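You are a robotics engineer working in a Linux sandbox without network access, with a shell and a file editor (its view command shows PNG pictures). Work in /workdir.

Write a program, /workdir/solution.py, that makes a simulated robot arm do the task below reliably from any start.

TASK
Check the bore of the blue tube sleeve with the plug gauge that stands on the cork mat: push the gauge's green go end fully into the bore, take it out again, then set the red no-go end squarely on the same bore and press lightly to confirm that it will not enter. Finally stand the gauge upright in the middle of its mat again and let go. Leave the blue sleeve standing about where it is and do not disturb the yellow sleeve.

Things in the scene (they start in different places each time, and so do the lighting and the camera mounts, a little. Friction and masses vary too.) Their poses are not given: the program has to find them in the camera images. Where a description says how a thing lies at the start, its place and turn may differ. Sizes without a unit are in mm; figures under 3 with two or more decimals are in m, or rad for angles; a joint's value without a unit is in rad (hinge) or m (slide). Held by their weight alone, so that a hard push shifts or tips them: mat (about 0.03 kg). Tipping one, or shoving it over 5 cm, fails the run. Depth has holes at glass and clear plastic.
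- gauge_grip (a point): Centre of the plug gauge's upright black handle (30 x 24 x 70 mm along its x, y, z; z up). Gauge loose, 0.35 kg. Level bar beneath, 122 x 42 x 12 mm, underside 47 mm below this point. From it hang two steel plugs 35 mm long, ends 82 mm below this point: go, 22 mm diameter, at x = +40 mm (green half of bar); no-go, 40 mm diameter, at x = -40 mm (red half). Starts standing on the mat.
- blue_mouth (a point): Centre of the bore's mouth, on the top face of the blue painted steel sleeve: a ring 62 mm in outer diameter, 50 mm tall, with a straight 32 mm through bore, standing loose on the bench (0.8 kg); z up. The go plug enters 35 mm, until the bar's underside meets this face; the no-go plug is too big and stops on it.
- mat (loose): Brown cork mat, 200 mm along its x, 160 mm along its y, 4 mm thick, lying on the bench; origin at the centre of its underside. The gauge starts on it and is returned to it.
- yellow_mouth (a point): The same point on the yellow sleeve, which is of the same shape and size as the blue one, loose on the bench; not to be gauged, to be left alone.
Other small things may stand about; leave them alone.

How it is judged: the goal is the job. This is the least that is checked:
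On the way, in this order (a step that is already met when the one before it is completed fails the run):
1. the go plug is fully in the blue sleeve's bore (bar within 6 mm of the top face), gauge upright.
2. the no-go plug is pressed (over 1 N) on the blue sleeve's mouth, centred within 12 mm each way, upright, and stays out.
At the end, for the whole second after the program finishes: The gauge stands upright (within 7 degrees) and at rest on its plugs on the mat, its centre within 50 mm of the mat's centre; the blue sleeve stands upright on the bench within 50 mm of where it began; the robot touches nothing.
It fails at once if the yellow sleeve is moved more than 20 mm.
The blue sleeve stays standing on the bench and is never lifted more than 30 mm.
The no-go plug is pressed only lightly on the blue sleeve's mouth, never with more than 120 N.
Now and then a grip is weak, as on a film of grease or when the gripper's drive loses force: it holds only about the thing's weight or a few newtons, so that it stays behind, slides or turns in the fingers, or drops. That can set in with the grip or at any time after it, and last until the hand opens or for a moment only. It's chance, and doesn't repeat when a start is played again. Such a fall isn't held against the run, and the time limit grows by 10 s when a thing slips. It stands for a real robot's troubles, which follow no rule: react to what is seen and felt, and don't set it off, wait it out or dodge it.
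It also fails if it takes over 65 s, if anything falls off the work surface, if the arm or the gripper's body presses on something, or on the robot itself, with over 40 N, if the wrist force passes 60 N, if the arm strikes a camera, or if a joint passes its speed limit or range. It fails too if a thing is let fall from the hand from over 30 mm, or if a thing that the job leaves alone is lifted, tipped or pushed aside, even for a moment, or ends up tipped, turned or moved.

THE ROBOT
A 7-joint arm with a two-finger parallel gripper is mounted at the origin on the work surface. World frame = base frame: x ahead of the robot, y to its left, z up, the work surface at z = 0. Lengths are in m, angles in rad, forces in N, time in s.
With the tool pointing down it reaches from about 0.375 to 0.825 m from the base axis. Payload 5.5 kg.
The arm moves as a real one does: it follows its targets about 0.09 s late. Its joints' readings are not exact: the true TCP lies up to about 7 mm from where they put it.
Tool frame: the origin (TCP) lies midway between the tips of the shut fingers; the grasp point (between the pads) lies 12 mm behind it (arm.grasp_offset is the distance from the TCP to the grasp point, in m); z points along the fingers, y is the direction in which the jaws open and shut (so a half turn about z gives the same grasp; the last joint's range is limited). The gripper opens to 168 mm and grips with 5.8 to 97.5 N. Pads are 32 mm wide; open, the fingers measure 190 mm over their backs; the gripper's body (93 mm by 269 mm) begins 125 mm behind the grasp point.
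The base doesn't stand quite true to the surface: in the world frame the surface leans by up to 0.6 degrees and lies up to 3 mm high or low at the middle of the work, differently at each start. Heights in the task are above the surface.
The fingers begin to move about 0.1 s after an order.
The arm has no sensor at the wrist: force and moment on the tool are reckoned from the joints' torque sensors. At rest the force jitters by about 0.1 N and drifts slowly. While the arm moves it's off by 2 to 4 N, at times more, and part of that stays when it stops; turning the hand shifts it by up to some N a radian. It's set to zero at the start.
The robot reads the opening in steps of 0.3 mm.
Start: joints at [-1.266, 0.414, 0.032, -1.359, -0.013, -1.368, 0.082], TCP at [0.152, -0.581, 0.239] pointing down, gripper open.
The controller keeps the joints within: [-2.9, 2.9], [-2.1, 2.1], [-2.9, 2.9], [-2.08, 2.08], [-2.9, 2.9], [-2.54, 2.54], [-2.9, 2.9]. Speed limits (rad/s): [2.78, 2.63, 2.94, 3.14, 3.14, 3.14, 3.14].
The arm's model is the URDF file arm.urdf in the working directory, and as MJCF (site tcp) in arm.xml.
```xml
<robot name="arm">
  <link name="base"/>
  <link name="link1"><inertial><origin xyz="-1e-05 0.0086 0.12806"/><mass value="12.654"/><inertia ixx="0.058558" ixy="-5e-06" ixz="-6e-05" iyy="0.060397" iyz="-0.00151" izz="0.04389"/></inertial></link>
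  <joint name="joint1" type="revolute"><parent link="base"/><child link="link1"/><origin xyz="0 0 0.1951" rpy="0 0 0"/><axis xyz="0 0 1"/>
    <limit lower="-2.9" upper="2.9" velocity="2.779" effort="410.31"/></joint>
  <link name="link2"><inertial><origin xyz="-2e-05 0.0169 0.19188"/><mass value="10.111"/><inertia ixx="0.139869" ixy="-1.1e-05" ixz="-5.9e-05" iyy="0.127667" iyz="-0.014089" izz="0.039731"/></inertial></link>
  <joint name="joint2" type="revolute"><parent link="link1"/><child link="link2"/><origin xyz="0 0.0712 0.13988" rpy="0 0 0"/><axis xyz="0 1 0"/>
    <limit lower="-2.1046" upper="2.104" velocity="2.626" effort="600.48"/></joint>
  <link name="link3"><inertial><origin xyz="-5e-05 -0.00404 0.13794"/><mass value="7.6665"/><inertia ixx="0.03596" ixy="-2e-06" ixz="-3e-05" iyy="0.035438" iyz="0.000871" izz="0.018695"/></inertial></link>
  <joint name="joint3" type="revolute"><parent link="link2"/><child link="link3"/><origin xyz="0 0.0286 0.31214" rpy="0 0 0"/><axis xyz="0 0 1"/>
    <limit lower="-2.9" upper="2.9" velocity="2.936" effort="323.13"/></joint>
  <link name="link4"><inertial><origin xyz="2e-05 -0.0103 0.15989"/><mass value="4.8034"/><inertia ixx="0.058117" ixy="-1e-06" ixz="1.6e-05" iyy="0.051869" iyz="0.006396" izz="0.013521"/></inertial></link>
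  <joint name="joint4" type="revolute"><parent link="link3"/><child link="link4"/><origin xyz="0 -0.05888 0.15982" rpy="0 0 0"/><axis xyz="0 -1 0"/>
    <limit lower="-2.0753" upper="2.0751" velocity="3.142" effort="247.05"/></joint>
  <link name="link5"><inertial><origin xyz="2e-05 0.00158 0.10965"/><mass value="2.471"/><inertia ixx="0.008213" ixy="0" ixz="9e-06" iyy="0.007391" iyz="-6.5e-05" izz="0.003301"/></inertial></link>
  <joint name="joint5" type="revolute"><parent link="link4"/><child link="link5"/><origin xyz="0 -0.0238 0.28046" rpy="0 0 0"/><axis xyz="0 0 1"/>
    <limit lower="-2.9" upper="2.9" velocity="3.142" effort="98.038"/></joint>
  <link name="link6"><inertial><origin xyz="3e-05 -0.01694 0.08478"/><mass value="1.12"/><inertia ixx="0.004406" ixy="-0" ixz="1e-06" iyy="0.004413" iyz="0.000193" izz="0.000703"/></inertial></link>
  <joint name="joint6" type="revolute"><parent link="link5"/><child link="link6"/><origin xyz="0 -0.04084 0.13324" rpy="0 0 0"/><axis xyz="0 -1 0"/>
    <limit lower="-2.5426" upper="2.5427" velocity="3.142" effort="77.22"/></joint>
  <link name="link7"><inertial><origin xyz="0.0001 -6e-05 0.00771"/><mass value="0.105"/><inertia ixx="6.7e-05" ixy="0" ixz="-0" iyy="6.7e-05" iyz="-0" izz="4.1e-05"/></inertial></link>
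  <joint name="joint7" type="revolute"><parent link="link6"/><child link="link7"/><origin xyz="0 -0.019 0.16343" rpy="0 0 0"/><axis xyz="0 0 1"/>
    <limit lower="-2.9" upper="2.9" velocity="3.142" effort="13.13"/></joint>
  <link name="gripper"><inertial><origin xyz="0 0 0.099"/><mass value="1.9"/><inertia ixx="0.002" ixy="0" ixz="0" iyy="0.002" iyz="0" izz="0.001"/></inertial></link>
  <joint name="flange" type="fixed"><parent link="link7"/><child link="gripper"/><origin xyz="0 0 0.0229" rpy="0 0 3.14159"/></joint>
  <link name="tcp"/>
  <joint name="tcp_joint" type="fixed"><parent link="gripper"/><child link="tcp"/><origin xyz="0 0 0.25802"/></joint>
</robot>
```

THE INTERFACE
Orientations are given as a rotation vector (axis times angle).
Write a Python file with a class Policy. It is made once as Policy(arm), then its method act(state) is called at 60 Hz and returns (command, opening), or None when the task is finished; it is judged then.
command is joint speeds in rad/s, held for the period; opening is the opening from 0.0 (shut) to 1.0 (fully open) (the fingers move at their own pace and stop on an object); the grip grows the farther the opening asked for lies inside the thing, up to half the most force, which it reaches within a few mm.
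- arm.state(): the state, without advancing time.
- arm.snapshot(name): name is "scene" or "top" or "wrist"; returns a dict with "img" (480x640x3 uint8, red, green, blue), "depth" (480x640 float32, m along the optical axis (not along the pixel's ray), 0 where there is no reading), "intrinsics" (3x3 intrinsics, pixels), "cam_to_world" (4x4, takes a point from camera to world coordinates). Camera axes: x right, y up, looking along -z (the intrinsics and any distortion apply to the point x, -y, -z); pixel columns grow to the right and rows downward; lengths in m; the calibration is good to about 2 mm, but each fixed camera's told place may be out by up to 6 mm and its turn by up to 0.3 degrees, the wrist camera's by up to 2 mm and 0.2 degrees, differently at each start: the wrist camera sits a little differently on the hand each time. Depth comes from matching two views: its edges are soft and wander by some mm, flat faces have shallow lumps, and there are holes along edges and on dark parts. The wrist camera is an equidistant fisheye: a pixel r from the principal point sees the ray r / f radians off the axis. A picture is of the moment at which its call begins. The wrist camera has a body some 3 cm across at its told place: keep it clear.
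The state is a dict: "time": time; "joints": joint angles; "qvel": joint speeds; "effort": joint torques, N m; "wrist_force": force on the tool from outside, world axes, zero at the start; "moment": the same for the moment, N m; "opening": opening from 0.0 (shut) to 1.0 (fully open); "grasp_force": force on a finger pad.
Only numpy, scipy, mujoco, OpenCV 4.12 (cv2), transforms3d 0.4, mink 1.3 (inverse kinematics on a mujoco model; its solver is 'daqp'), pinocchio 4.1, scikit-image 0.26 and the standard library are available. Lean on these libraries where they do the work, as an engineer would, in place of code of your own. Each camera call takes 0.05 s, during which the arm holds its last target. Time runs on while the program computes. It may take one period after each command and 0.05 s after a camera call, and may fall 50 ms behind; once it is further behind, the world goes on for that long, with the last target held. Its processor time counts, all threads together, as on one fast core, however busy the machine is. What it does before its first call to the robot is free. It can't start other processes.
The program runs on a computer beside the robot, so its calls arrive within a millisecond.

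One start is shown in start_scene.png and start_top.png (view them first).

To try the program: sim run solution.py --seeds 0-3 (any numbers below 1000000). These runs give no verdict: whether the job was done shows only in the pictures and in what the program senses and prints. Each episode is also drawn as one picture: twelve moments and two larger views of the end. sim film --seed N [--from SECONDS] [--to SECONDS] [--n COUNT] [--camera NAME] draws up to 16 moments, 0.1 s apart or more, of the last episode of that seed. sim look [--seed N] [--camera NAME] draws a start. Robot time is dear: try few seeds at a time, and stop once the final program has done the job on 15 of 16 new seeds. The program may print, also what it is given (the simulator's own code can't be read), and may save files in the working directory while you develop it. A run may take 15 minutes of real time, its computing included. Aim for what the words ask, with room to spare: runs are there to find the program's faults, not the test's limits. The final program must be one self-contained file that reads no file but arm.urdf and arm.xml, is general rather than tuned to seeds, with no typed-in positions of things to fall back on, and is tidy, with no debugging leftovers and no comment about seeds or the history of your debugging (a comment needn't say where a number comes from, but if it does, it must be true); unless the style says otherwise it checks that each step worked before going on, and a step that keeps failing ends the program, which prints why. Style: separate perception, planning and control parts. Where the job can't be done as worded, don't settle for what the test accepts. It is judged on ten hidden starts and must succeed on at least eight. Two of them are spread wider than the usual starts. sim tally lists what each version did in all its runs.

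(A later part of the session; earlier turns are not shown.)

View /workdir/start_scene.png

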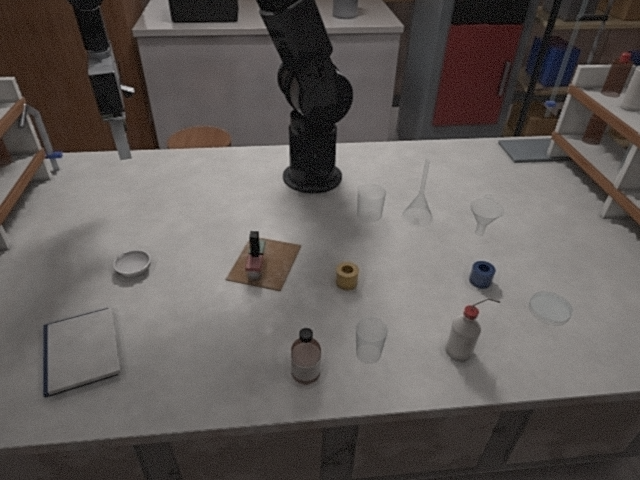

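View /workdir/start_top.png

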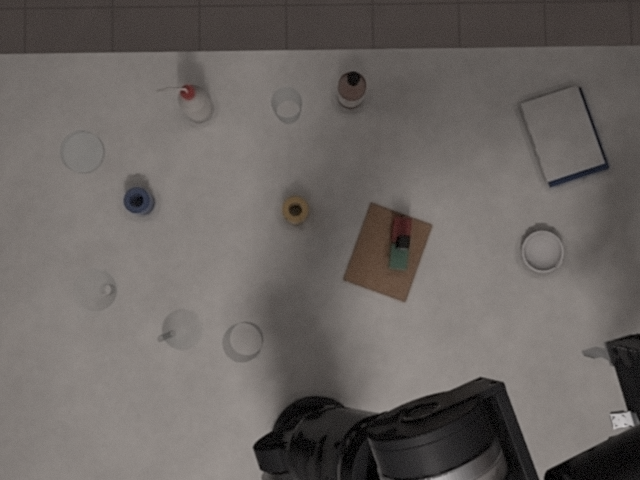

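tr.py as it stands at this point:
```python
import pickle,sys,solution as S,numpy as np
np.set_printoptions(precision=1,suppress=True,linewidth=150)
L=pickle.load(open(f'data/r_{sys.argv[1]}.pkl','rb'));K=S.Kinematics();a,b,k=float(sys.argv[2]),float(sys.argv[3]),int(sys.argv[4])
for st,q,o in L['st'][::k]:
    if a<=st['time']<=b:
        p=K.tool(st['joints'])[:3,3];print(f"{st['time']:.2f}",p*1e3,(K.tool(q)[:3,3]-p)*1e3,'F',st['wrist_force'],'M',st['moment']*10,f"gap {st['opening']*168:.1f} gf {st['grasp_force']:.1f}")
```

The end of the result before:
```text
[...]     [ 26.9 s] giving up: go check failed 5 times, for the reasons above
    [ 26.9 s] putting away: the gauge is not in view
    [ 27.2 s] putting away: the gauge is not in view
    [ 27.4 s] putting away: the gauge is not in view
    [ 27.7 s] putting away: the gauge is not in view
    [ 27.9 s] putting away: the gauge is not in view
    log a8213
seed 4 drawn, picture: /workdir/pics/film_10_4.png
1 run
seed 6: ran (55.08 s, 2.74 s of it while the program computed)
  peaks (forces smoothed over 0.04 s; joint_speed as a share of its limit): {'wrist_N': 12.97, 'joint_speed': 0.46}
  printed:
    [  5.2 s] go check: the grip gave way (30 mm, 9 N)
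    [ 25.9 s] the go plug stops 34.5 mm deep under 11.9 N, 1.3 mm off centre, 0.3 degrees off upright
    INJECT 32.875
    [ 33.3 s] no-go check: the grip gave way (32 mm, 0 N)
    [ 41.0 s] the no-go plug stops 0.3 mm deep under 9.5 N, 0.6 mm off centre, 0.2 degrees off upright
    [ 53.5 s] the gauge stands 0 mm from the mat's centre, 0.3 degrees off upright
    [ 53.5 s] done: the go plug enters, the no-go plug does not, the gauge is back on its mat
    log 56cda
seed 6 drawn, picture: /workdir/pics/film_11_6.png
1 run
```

```bash
cd /workdir; python3 show.py a8213; python3 tr.py a8213 12.5 27 8; sim film --seed 4 --from 14 --to 26.5 --n 16 --camera scene
```

View /workdir/pics/m.png

```text
2 2.1 hold [ 15.1  -4.6 133.1] rot [ 0.2 -0.1  2.3] world [ 667.8 -228.8   90.7] tilt 0.2 mouth [564.6 -23.3  54.3] h 49.4 gf 0.0 gap 167.9
3 6.5 hold [ -0.4  -0.1 -18.5] rot [-0.  -0.  -0.4] world [ 667.8 -229.3  153.2] tilt 0.1 mouth [564.6 -24.1  54. ] h 49.4 gf 48.7 gap 29.8
4 8.5 hold [ -0.1   0.7 -18.5] rot [-0.1 -0.1  0.2] world [518.2 -98.9 140.7] tilt 0.1 mouth [563.  -21.3  54.7] h 49.5 gf 48.8 gap 29.8
5 9.8 hold [ -0.1  -0.8 -18.5] rot [0.1 0.  0.1] world [585.5 -52.4 146.7] tilt 0.2 gf 48.8 gap 29.8
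6 14.2 hold [ -0.    0.3 -14.2] rot [-0.  -0.2  0.1] world [586.7 -53.6 101.2] tilt 0.1 mouth [566.  -19.6  54.2] h 49.0 gf 48.8 gap 29.8
7 14.6 hold [  0.1   0.  -14.3] rot [ 0.1 -0.2  0.1] world [586.6 -53.3 101.2] tilt 0.2 mouth [563.8 -21.   54.3] h 49.0 gf 48.8 gap 29.8
8 14.7 hold [  0.    0.  -14.3] rot [ 0.1 -0.2  0.1] world [586.5 -53.4 101.2] tilt 0.1 mouth [563.8 -20.8  54.3] h 49.0 gf 48.8 gap 29.8
9 17.7 hold [-1.  -0.9 20.6] rot [-0.  -3.3  0.1] world [586.3 -53.7 100.7] tilt 3.2 gf 48.5 gap 30.0
10 19.0 hold [  2.   11.8 127.5] rot [  1.1 -13.1   0.5] world [594.2 -62.4  97.7] tilt 13.1 mouth [563.2 -21.   54.7] h 49.6 gf 0.0 gap 69.9
11 22.8 hold [ -0.9   0.6 -18.5] rot [ 0.2 -0.  -0.1] world [594.4 -63.5  97. ] tilt 13.1 gf 9.2 gap 30.0
12 25.0 hold [ -1.9   0.7 -28.8] rot [-0.6  0.1  0. ] world [594.9 -65.7  96.8] tilt 13.0 mouth [563.6 -22.4  54.3] h 49.2 gf 9.2 gap 30.0
13 26.4 the gauge is not in view mouth [563.5 -22.4  54.1] h 49.1 gf 9.2 gap 30.0
14 26.7 the gauge is not in view mouth [563.9 -21.9  54.1] h 49.1 gf 9.2 gap 30.0
15 26.9 the gauge is not in view mouth [563.7 -23.   54.1] h 49.1 gf 9.2 gap 30.0
16 27.2 the gauge is not in view mouth [563.7 -22.2  54.1] h 49.1 gf 9.2 gap 30.0
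17 27.4 the gauge is not in view mouth [563.9 -22.4  54.1] h 49.1 gf 9.2 gap 30.0
18 27.7 the gauge is not in view mouth [563.7 -22.4  54.1] h 49.0 gf 9.2 gap 30.0
19 27.9 the gauge is not in view mouth [563.6 -22.6  54.1] h 49.1 gf 9.2 gap 30.0
12.53 [586.5 -53.3 110.9] [-0.6  0.1 -3.5] F [ 7.6  1.9 -2.2] M [  3.2 -11.3   3.9] gap 29.8 gf 48.7
12.66 [586.5 -53.3 106.6] [-0.6  0.1 -4.4] F [ 7.2  1.9 -1.7] M [  2.6 -10.6   3.8] gap 29.8 gf 48.8
12.79 [586.1 -53.3 101. ] [-0.2  0.1 -4. ] F [ 7.1  0.6 -1.8] M [  0.6 -10.2   3.9] gap 29.8 gf 48.7
12.93 [586.2 -53.3  95.8] [-0.3  0.1 -3.8] F [ 6.4  0.9 -2.2] M [ 1.3 -9.4  3.4] gap 29.8 gf 48.8
13.06 [586.  -53.3  91.2] [-0.1  0.1 -2.1] F [ 6.1  1.  -2.7] M [ 1.8 -9.1  3.2] gap 29.8 gf 48.7
13.19 [586.1 -53.3  88.9] [-0.2  0.  -1.1] F [ 6.5  1.4 -1.8] M [ 2.  -9.5  3.4] gap 29.8 gf 48.7
13.32 [586.4 -53.3  88. ] [-0.5  0.1 -1. ] F [ 6.9  1.7 -1.4] M [  2.2 -10.1   3.5] gap 29.8 gf 48.7
13.46 [586.5 -53.3  87.5] [-0.6  0.1 -1.2] F [ 6.8  1.8 -1.7] M [  2.4 -10.    3.5] gap 29.8 gf 48.7
13.59 [586.5 -53.4  87. ] [-0.6  0.1 -1.1] F [6.6 1.2 7.4] M [ 5.  -6.4  3.8] gap 29.8 gf 48.8
13.72 [586.5 -53.4  87. ] [-0.6  0.2 -0.8] F [ 6.3  1.8 10.4] M [ 7.8 -5.1  3.6] gap 29.8 gf 48.8
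13.86 [586.5 -53.4  87. ] [-0.6  0.2 -0.6] F [ 6.4  1.6 10.3] M [ 7.8 -5.1  3.6] gap 29.8 gf 48.8
13.99 [586.5 -53.4  87. ] [-0.6  0.2 -0.3] F [ 6.4  1.8 10.3] M [ 7.9 -5.1  3.7] gap 29.8 gf 48.8
14.12 [586.5 -53.4  87. ] [-0.6  0.2 -0.2] F [ 6.2  1.7 10.3] M [ 7.8 -5.1  3.7] gap 29.8 gf 48.8
14.40 [586.5 -53.4  87. ] [-0.6  0.2 -0.2] F [ 6.4  1.8 10.3] M [ 7.9 -5.   3.6] gap 29.8 gf 48.8
14.53 [586.5 -53.4  87. ] [-0.6  0.2 -0.2] F [ 6.4  1.8 10.5] M [ 7.9 -5.1  3.5] gap 29.8 gf 48.8
14.93 [586.5 -53.4  86.9] [-0.6  0.2 -0.1] F [7.5 1.6 0.9] M [  1.4 -11.6   3.8] gap 30.6 gf 0.2
15.06 [586.5 -53.4  86.9] [-0.5  0.1 -1. ] F [7.3 1.2 1. ] M [  1.1 -11.1   3.7] gap 39.4 gf 0.2
15.19 [586.8 -53.1  85.9] [-0.3 -0.3 -4.1] F [7.4 1.  2.2] M [  0.7 -11.4   3.7] gap 39.9 gf 0.2
15.32 [586.9 -52.5  82.1] [-0.4 -0.8 -0.4] F [7.6 0.7 0.1] M [  0.8 -12.2   3.7] gap 39.9 gf 0.3
15.46 [586.8 -52.5  81.7] [-0.3 -0.9  0.1] F [7.4 0.8 1.2] M [  0.6 -11.4   3.6] gap 39.9 gf 0.3
15.59 [586.9 -52.4  81.6] [-0.4 -1.   0.1] F [4.8 1.  0.8] M [ 0.8 -6.9  3.5] gap 29.8 gf 48.5
15.72 [586.9 -52.5  81.6] [-0.4 -0.9  0.1] F [7.1 2.1 1.5] M [  4.9 -10.5   3.5] gap 29.8 gf 48.5
15.86 [586.8 -53.1  81.6] [-0.4 -0.3  0.3] F [6.7 1.9 1.8] M [  4.2 -10.    3.4] gap 29.8 gf 48.5
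15.99 [586.8 -53.4  81.6] [-0.3  0.1  1.6] F [6.8 2.1 1.2] M [  4.6 -10.2   3.5] gap 29.8 gf 48.5
16.12 [586.9 -53.6  82.2] [-0.5  0.2  4.3] F [ 7.7  1.5 -2.7] M [  2.1 -11.5   3.5] gap 29.8 gf 48.5
16.26 [584.7 -53.6  85.6] [1.8 0.2 6. ] F [ 4.9  0.3 -4.5] M [ 1.4 -7.4  2.9] gap 29.8 gf 48.5
16.39 [586.1 -53.5  92.9] [0.4 0.1 5.6] F [ 6.2 -0.1 -3.2] M [ 0.5 -9.4  3.4] gap 29.8 gf 48.5
16.52 [586.9 -53.4 100.9] [-0.4  0.1  5.4] F [ 7.2  1.3 -3. ] M [  2.4 -10.8   3.7] gap 29.8 gf 48.5
16.66 [587.  -53.4 109. ] [-0.5  0.   5.2] F [ 7.4  1.5 -3.3] M [  2.9 -11.2   3.7] gap 29.8 gf 48.5
16.79 [587.4 -53.3 117. ] [-1.  -0.   2.6] F [6.7 1.  0.3] M [  1.3 -10.4   3.9] gap 32.8 gf 0.0
16.93 [587.9 -53.6 121.2] [-1.4  0.2 -1.5] F [ 6.6 -0.  -0. ] M [  0.2 -10.2   3.5] gap 33.1 gf 0.1
17.06 [587.6 -53.8 121.3] [-1.1  0.4 -1.6] F [6.3 0.5 2.5] M [ 2.2 -9.9  3.2] gap 30.0 gf 48.4
17.19 [587.6 -53.8 121.3] [-1.1  0.4 -1.6] F [6.4 0.7 2.3] M [ 3.  -9.7  3.2] gap 30.0 gf 48.5
17.32 [587.6 -53.8 121.3] [-1.1  0.5 -1.6] F [6.4 1.  2.1] M [ 4.2 -9.5  3.3] gap 30.0 gf 48.5
17.46 [587.6 -53.9 121.3] [-1.1  0.5 -1.6] F [6.3 1.1 1.9] M [ 4.1 -9.7  3.3] gap 30.0 gf 48.5
17.59 [587.6 -53.9 121.3] [-1.1  0.5 -1.6] F [6.5 1.2 1.6] M [ 4.3 -9.9  3.2] gap 30.0 gf 48.5
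17.86 [587.6 -54.  121.2] [-1.1  0.6 -1.4] F [ 7.3  0.8 11. ] M [  3.6 -11.8   3.2] gap 30.0 gf 48.6
17.99 [587.4 -54.  120.9] [-0.9  0.7 -1.2] F [ 6.7  0.3 -0. ] M [  0.3 -10.3   3.4] gap 43.7 gf 0.2
18.12 [587.2 -54.  120.5] [-0.8  0.6 -0.8] F [6.8 0.2 0.1] M [  0.4 -10.2   3.7] gap 66.9 gf 0.0
18.26 [587.1 -53.6 120.5] [-0.6  0.2  3.5] F [ 7.2 -0.2 -0.1] M [ -0.2 -10.6   3.7] gap 69.7 gf 0.0
18.39 [581.8 -53.5 124.1] [ 4.7  0.1 24.7] F [ 7.2 -1.  -4.2] M [ -1.5 -12.1   4.4] gap 69.9 gf 0.3
18.52 [581.7 -53.6 152.3] [ 4.8  0.2 34.8] F [ 7.2 -0.4 -2.4] M [  0.3 -11.5   4.1] gap 69.9 gf 0.0
18.66 [584.7 -53.7 193.4] [ 1.8  0.3 23.5] F [5.6 0.5 1.6] M [ 1.  -8.7  3. ] gap 69.9 gf 0.0
18.79 [586.9 -53.8 220.8] [-0.5  0.5  4.5] F [6.6 1.8 3.5] M [  2.6 -10.    3.3] gap 69.9 gf 0.0
18.93 [586.2 -53.8 225.2] [0.3 0.5 0.1] F [6.4 0.9 1. ] M [ 1.4 -9.8  3.5] gap 69.9 gf 0.0
19.21 [586.1 -52.4 225.1] [ 1.6 -2.1 -2.4] F [ 6.9  1.4 -0.4] M [  1.9 -10.6   3.6] gap 69.9 gf 0.0
19.34 [587.3 -53.4 224.1] [  6.9  -7.3 -15.8] F [4.7 2.6 2.1] M [ 2.8 -8.5  3.3] gap 69.9 gf 0.0
19.48 [596.6 -60.  210.2] [  5.4  -9.9 -21.7] F [7.4 1.9 2.4] M [  0.9 -12.3   2.9] gap 69.9 gf 0.0
19.61 [604.6 -72.4 185.8] [ 1.3 -3.3 -8.7] F [ 8.6  1.  -2. ] M [ -0.  -15.    1.4] gap 69.9 gf 0.0
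19.74 [605.7 -80.5 171.2] [0.5 4.3 4.8] F [ 7.6 -1.8 -3.2] M [ -4.9 -14.9   1.8] gap 69.9 gf 0.0
19.88 [605.5 -78.9 174.3] [0.7 2.7 1.7] F [ 6.2  0.5 -0.4] M [ -2.7 -12.9   1.6] gap 69.9 gf 0.0
20.01 [606.9 -76.8 178.6] [-0.7  0.6 -2.6] F [ 7.   1.4 -0.7] M [ -0.8 -14.2   1.4] gap 69.9 gf 0.0
20.14 [607.  -76.2 178.8] [-0.8 -0.1 -2.8] F [ 6.9  1.3 -1.4] M [ -1.1 -14.2   1.4] gap 69.9 gf 0.0
20.27 [607.  -76.1 178.8] [-0.8 -0.1 -2.8] F [ 6.9  1.2 -1.3] M [ -1.1 -14.2   1.4] gap 69.9 gf 0.0
20.41 [607.  -76.1 178.6] [-0.8 -0.1 -3. ] F [ 7.1  1.4 -1.1] M [ -1.  -14.6   1.5] gap 69.9 gf 0.0
20.54 [606.7 -75.2 177.3] [-1.2 -0.2 -5.8] F [ 7.7  0.6 -0.4] M [ -1.7 -15.1   1.7] gap 69.9 gf 0.0
20.68 [606.3 -72.4 171.4] [-2.3 -1.3 -9.9] F [7.2 1.4 0.1] M [ -1.2 -14.2   1.3] gap 69.9 gf 0.0
20.81 [603.9 -72.  158.8] [ -2.2   1.  -12.7] F [ 6.7 -0.6  0.8] M [ -4.4 -13.3   2.1] gap 69.9 gf 0.0
20.94 [600.9 -69.8 141.6] [ -2.1   2.2 -14.2] F [ 6.2  0.2 -0.1] M [ -2.7 -12.8   1.5] gap 69.9 gf 0.0
21.07 [597.6 -66.2 122.3] [ -1.7   1.8 -13.6] F [5.4 0.6 0.6] M [ -2.7 -11.1   1.3] gap 69.9 gf 0.0
21.21 [594.5 -62.9 104. ] [ -1.    1.2 -10.8] F [ 6.8  0.  -0.5] M [ -3.4 -13.7   2. ] gap 69.9 gf 0.0
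21.34 [592.5 -60.6  89.8] [-0.5  0.7 -6.6] F [ 6.4  0.4 -1. ] M [ -2.9 -13.2   1.8] gap 69.9 gf 0.0
21.48 [591.6 -59.4  81.6] [-0.2  0.2 -2.5] F [ 7.9  1.2 -1. ] M [ -1.6 -15.3   1.9] gap 69.9 gf 0.0
21.61 [591.6 -59.2  79.2] [-0.3  0.1 -0.5] F [ 6.6  1.7 -0.3] M [ -0.8 -13.5   1.3] gap 69.9 gf 0.0
21.74 [591.9 -59.3  79.1] [-0.6  0.2 -0.5] F [6.8 1.8 0.4] M [ -0.7 -13.4   1.2] gap 69.9 gf 0.0
21.88 [591.9 -59.3  79.1] [-0.6  0.2 -0.5] F [6.8 1.7 0.3] M [ -0.8 -13.3   1.1] gap 62.6 gf 0.0
22.01 [591.9 -59.3  79.1] [-0.6  0.2 -0.5] F [6.8 1.9 0.3] M [ -0.7 -13.5   1.1] gap 35.6 gf 0.0
22.14 [592.  -59.3  79.1] [-0.7  0.2 -0.4] F [7.1 1.8 2.4] M [ -0.1 -13.7   1.4] gap 29.8 gf 48.7
22.27 [592.  -59.3  79.1] [-0.7  0.2 -0.4] F [6.7 2.  1.1] M [  0.1 -13.    1.3] gap 30.0 gf 13.6
22.41 [592.  -59.3  79.1] [-0.6  0.2 -0.2] F [6.7 2.2 1.1] M [  0.4 -13.    1.3] gap 30.0 gf 9.2
22.54 [592.  -59.3  79.1] [-0.6  0.2 -0.2] F [6.8 2.2 1.1] M [  0.4 -13.    1.3] gap 30.0 gf 9.2
22.68 [592.  -59.3  79.1] [-0.6  0.2 -0.2] F [6.8 2.1 1.1] M [  0.4 -12.8   1.2] gap 30.0 gf 9.2
22.94 [592.  -59.3  79.1] [-0.6  0.2 -0.6] F [6.8 2.  1. ] M [  0.3 -13.    1.2] gap 30.0 gf 9.2
23.07 [591.7 -59.3  79. ] [-0.4  0.1 -1.9] F [8.  0.5 1.1] M [ -4.1 -16.5   1.4] gap 30.0 gf 9.2
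23.21 [591.5 -59.3  78.3] [-0.2  0.1 -2.1] F [6.5 1.8 1.9] M [ -0.2 -12.3   1.4] gap 30.0 gf 9.2
23.34 [591.6 -59.3  77.2] [-0.3  0.1 -1.6] F [6.  1.3 1.8] M [ -1.  -11.4   1.4] gap 30.0 gf 9.2
23.48 [591.6 -59.1  76.2] [-0.3 -0.1 -1.1] F [6.2 1.3 1.9] M [ -1.1 -11.9   1.5] gap 30.0 gf 9.2
23.61 [591.7 -59.   75.4] [-0.3 -0.1 -1. ] F [6.4 1.4 1.4] M [ -0.9 -12.2   1.4] gap 30.0 gf 9.2
23.74 [591.7 -59.3  74.7] [-0.3  0.1 -1. ] F [5.9 1.1 1.4] M [ -1.4 -11.7   1.4] gap 30.0 gf 9.2
23.88 [591.7 -59.3  74. ] [-0.4  0.2 -1. ] F [6.  1.3 1.7] M [ -0.9 -11.6   1.4] gap 30.0 gf 9.2
24.01 [591.7 -59.3  73.3] [-0.4  0.2 -1. ] F [5.5 1.5 1.6] M [ -1.  -11.2   1.3] gap 30.0 gf 9.2
24.14 [591.7 -59.2  72.7] [-0.4  0.  -0.9] F [5.5 1.1 1.7] M [ -1.6 -11.    1.3] gap 30.0 gf 9.2
24.27 [591.7 -59.2  72. ] [-0.4  0.  -0.9] F [5.8 1.1 1.9] M [ -1.6 -11.2   1.6] gap 30.0 gf 9.2
24.41 [591.7 -59.2  71.4] [-0.4  0.1 -0.9] F [5.6 1.6 1.9] M [ -0.6 -11.    1.3] gap 30.0 gf 9.2
24.54 [591.7 -59.2  70.7] [-0.4  0.1 -0.9] F [5.6 1.6 1.5] M [ -0.5 -11.3   1.3] gap 30.0 gf 9.2
24.68 [591.8 -59.3  70.1] [-0.4  0.1 -0.9] F [5.9 1.7 1.5] M [ -0.4 -11.6   1.3] gap 30.0 gf 9.2
24.81 [591.8 -59.1  69.4] [-0.5 -0.  -0.9] F [6.1 1.6 1.2] M [ -0.8 -12.2   1.4] gap 30.0 gf 9.2
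24.94 [591.7 -59.1  68.9] [-0.4 -0.  -0.4] F [5.8 1.7 1. ] M [ -0.5 -11.6   1.4] gap 30.0 gf 9.2
25.20 [591.9 -59.2  68.8] [-0.6  0.  -1.5] F [5.8 1.5 1.2] M [ -0.6 -11.6   1.2] gap 30.0 gf 9.2
25.33 [591.9 -59.2  67.6] [-0.6  0.1 -1.3] F [5.4 1.  0.9] M [ -1.5 -11.    1.4] gap 30.0 gf 9.2
25.47 [591.6 -59.4  66.4] [-0.3  0.3 -0.8] F [5.4 0.9 0.9] M [ -1.7 -11.2   1.5] gap 30.0 gf 9.2
25.60 [591.7 -59.5  65.8] [-0.4  0.4 -0.9] F [5.7 0.9 0.9] M [ -1.6 -11.6   1.6] gap 30.0 gf 9.2
25.73 [591.7 -59.4  65.3] [-0.4  0.3 -1. ] F [6.2 1.3 0.8] M [ -1.1 -12.5   1.7] gap 30.0 gf 9.2
25.87 [591.7 -59.4  64.6] [-0.4  0.3 -1. ] F [6.5 1.3 1.3] M [ -1.3 -12.7   1.6] gap 30.0 gf 9.2
26.00 [591.7 -59.5  63.9] [-0.4  0.3 -0.9] F [6.3 1.8 1.4] M [ -0.4 -12.5   1.4] gap 30.0 gf 9.2
26.13 [591.8 -59.4  63.4] [-0.5  0.3 -0.9] F [7.  2.5 3.9] M [  2.1 -13.8   1.5] gap 30.0 gf 9.4
26.27 [591.9 -59.3  63.2] [-0.6  0.2 -0.9] F [6.9 2.8 9.1] M [  4.8 -11.8   1.7] gap 30.0 gf 9.8
26.40 [591.9 -59.3  63.2] [-0.6  0.2 -0.9] F [6.5 2.7 9.1] M [  5.2 -10.6   1.6] gap 30.0 gf 9.2
26.58 [591.9 -59.3  63.2] [-0.6  0.2 -0.9] F [6.6 2.9 9.1] M [  5.3 -10.7   1.7] gap 30.0 gf 9.2
26.77 [591.9 -59.3  63.2] [-0.6  0.2 -0.9] F [6.6 2.8 9.1] M [  5.2 -10.5   1.6] gap 30.0 gf 9.2
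26.90 [591.9 -59.3  63.2] [-0.6  0.2 -0.9] F [6.5 2.9 9.1] M [  5.3 -10.7   1.7] gap 30.0 gf 9.2
picture: /workdir/pics/part_0_4.png
```

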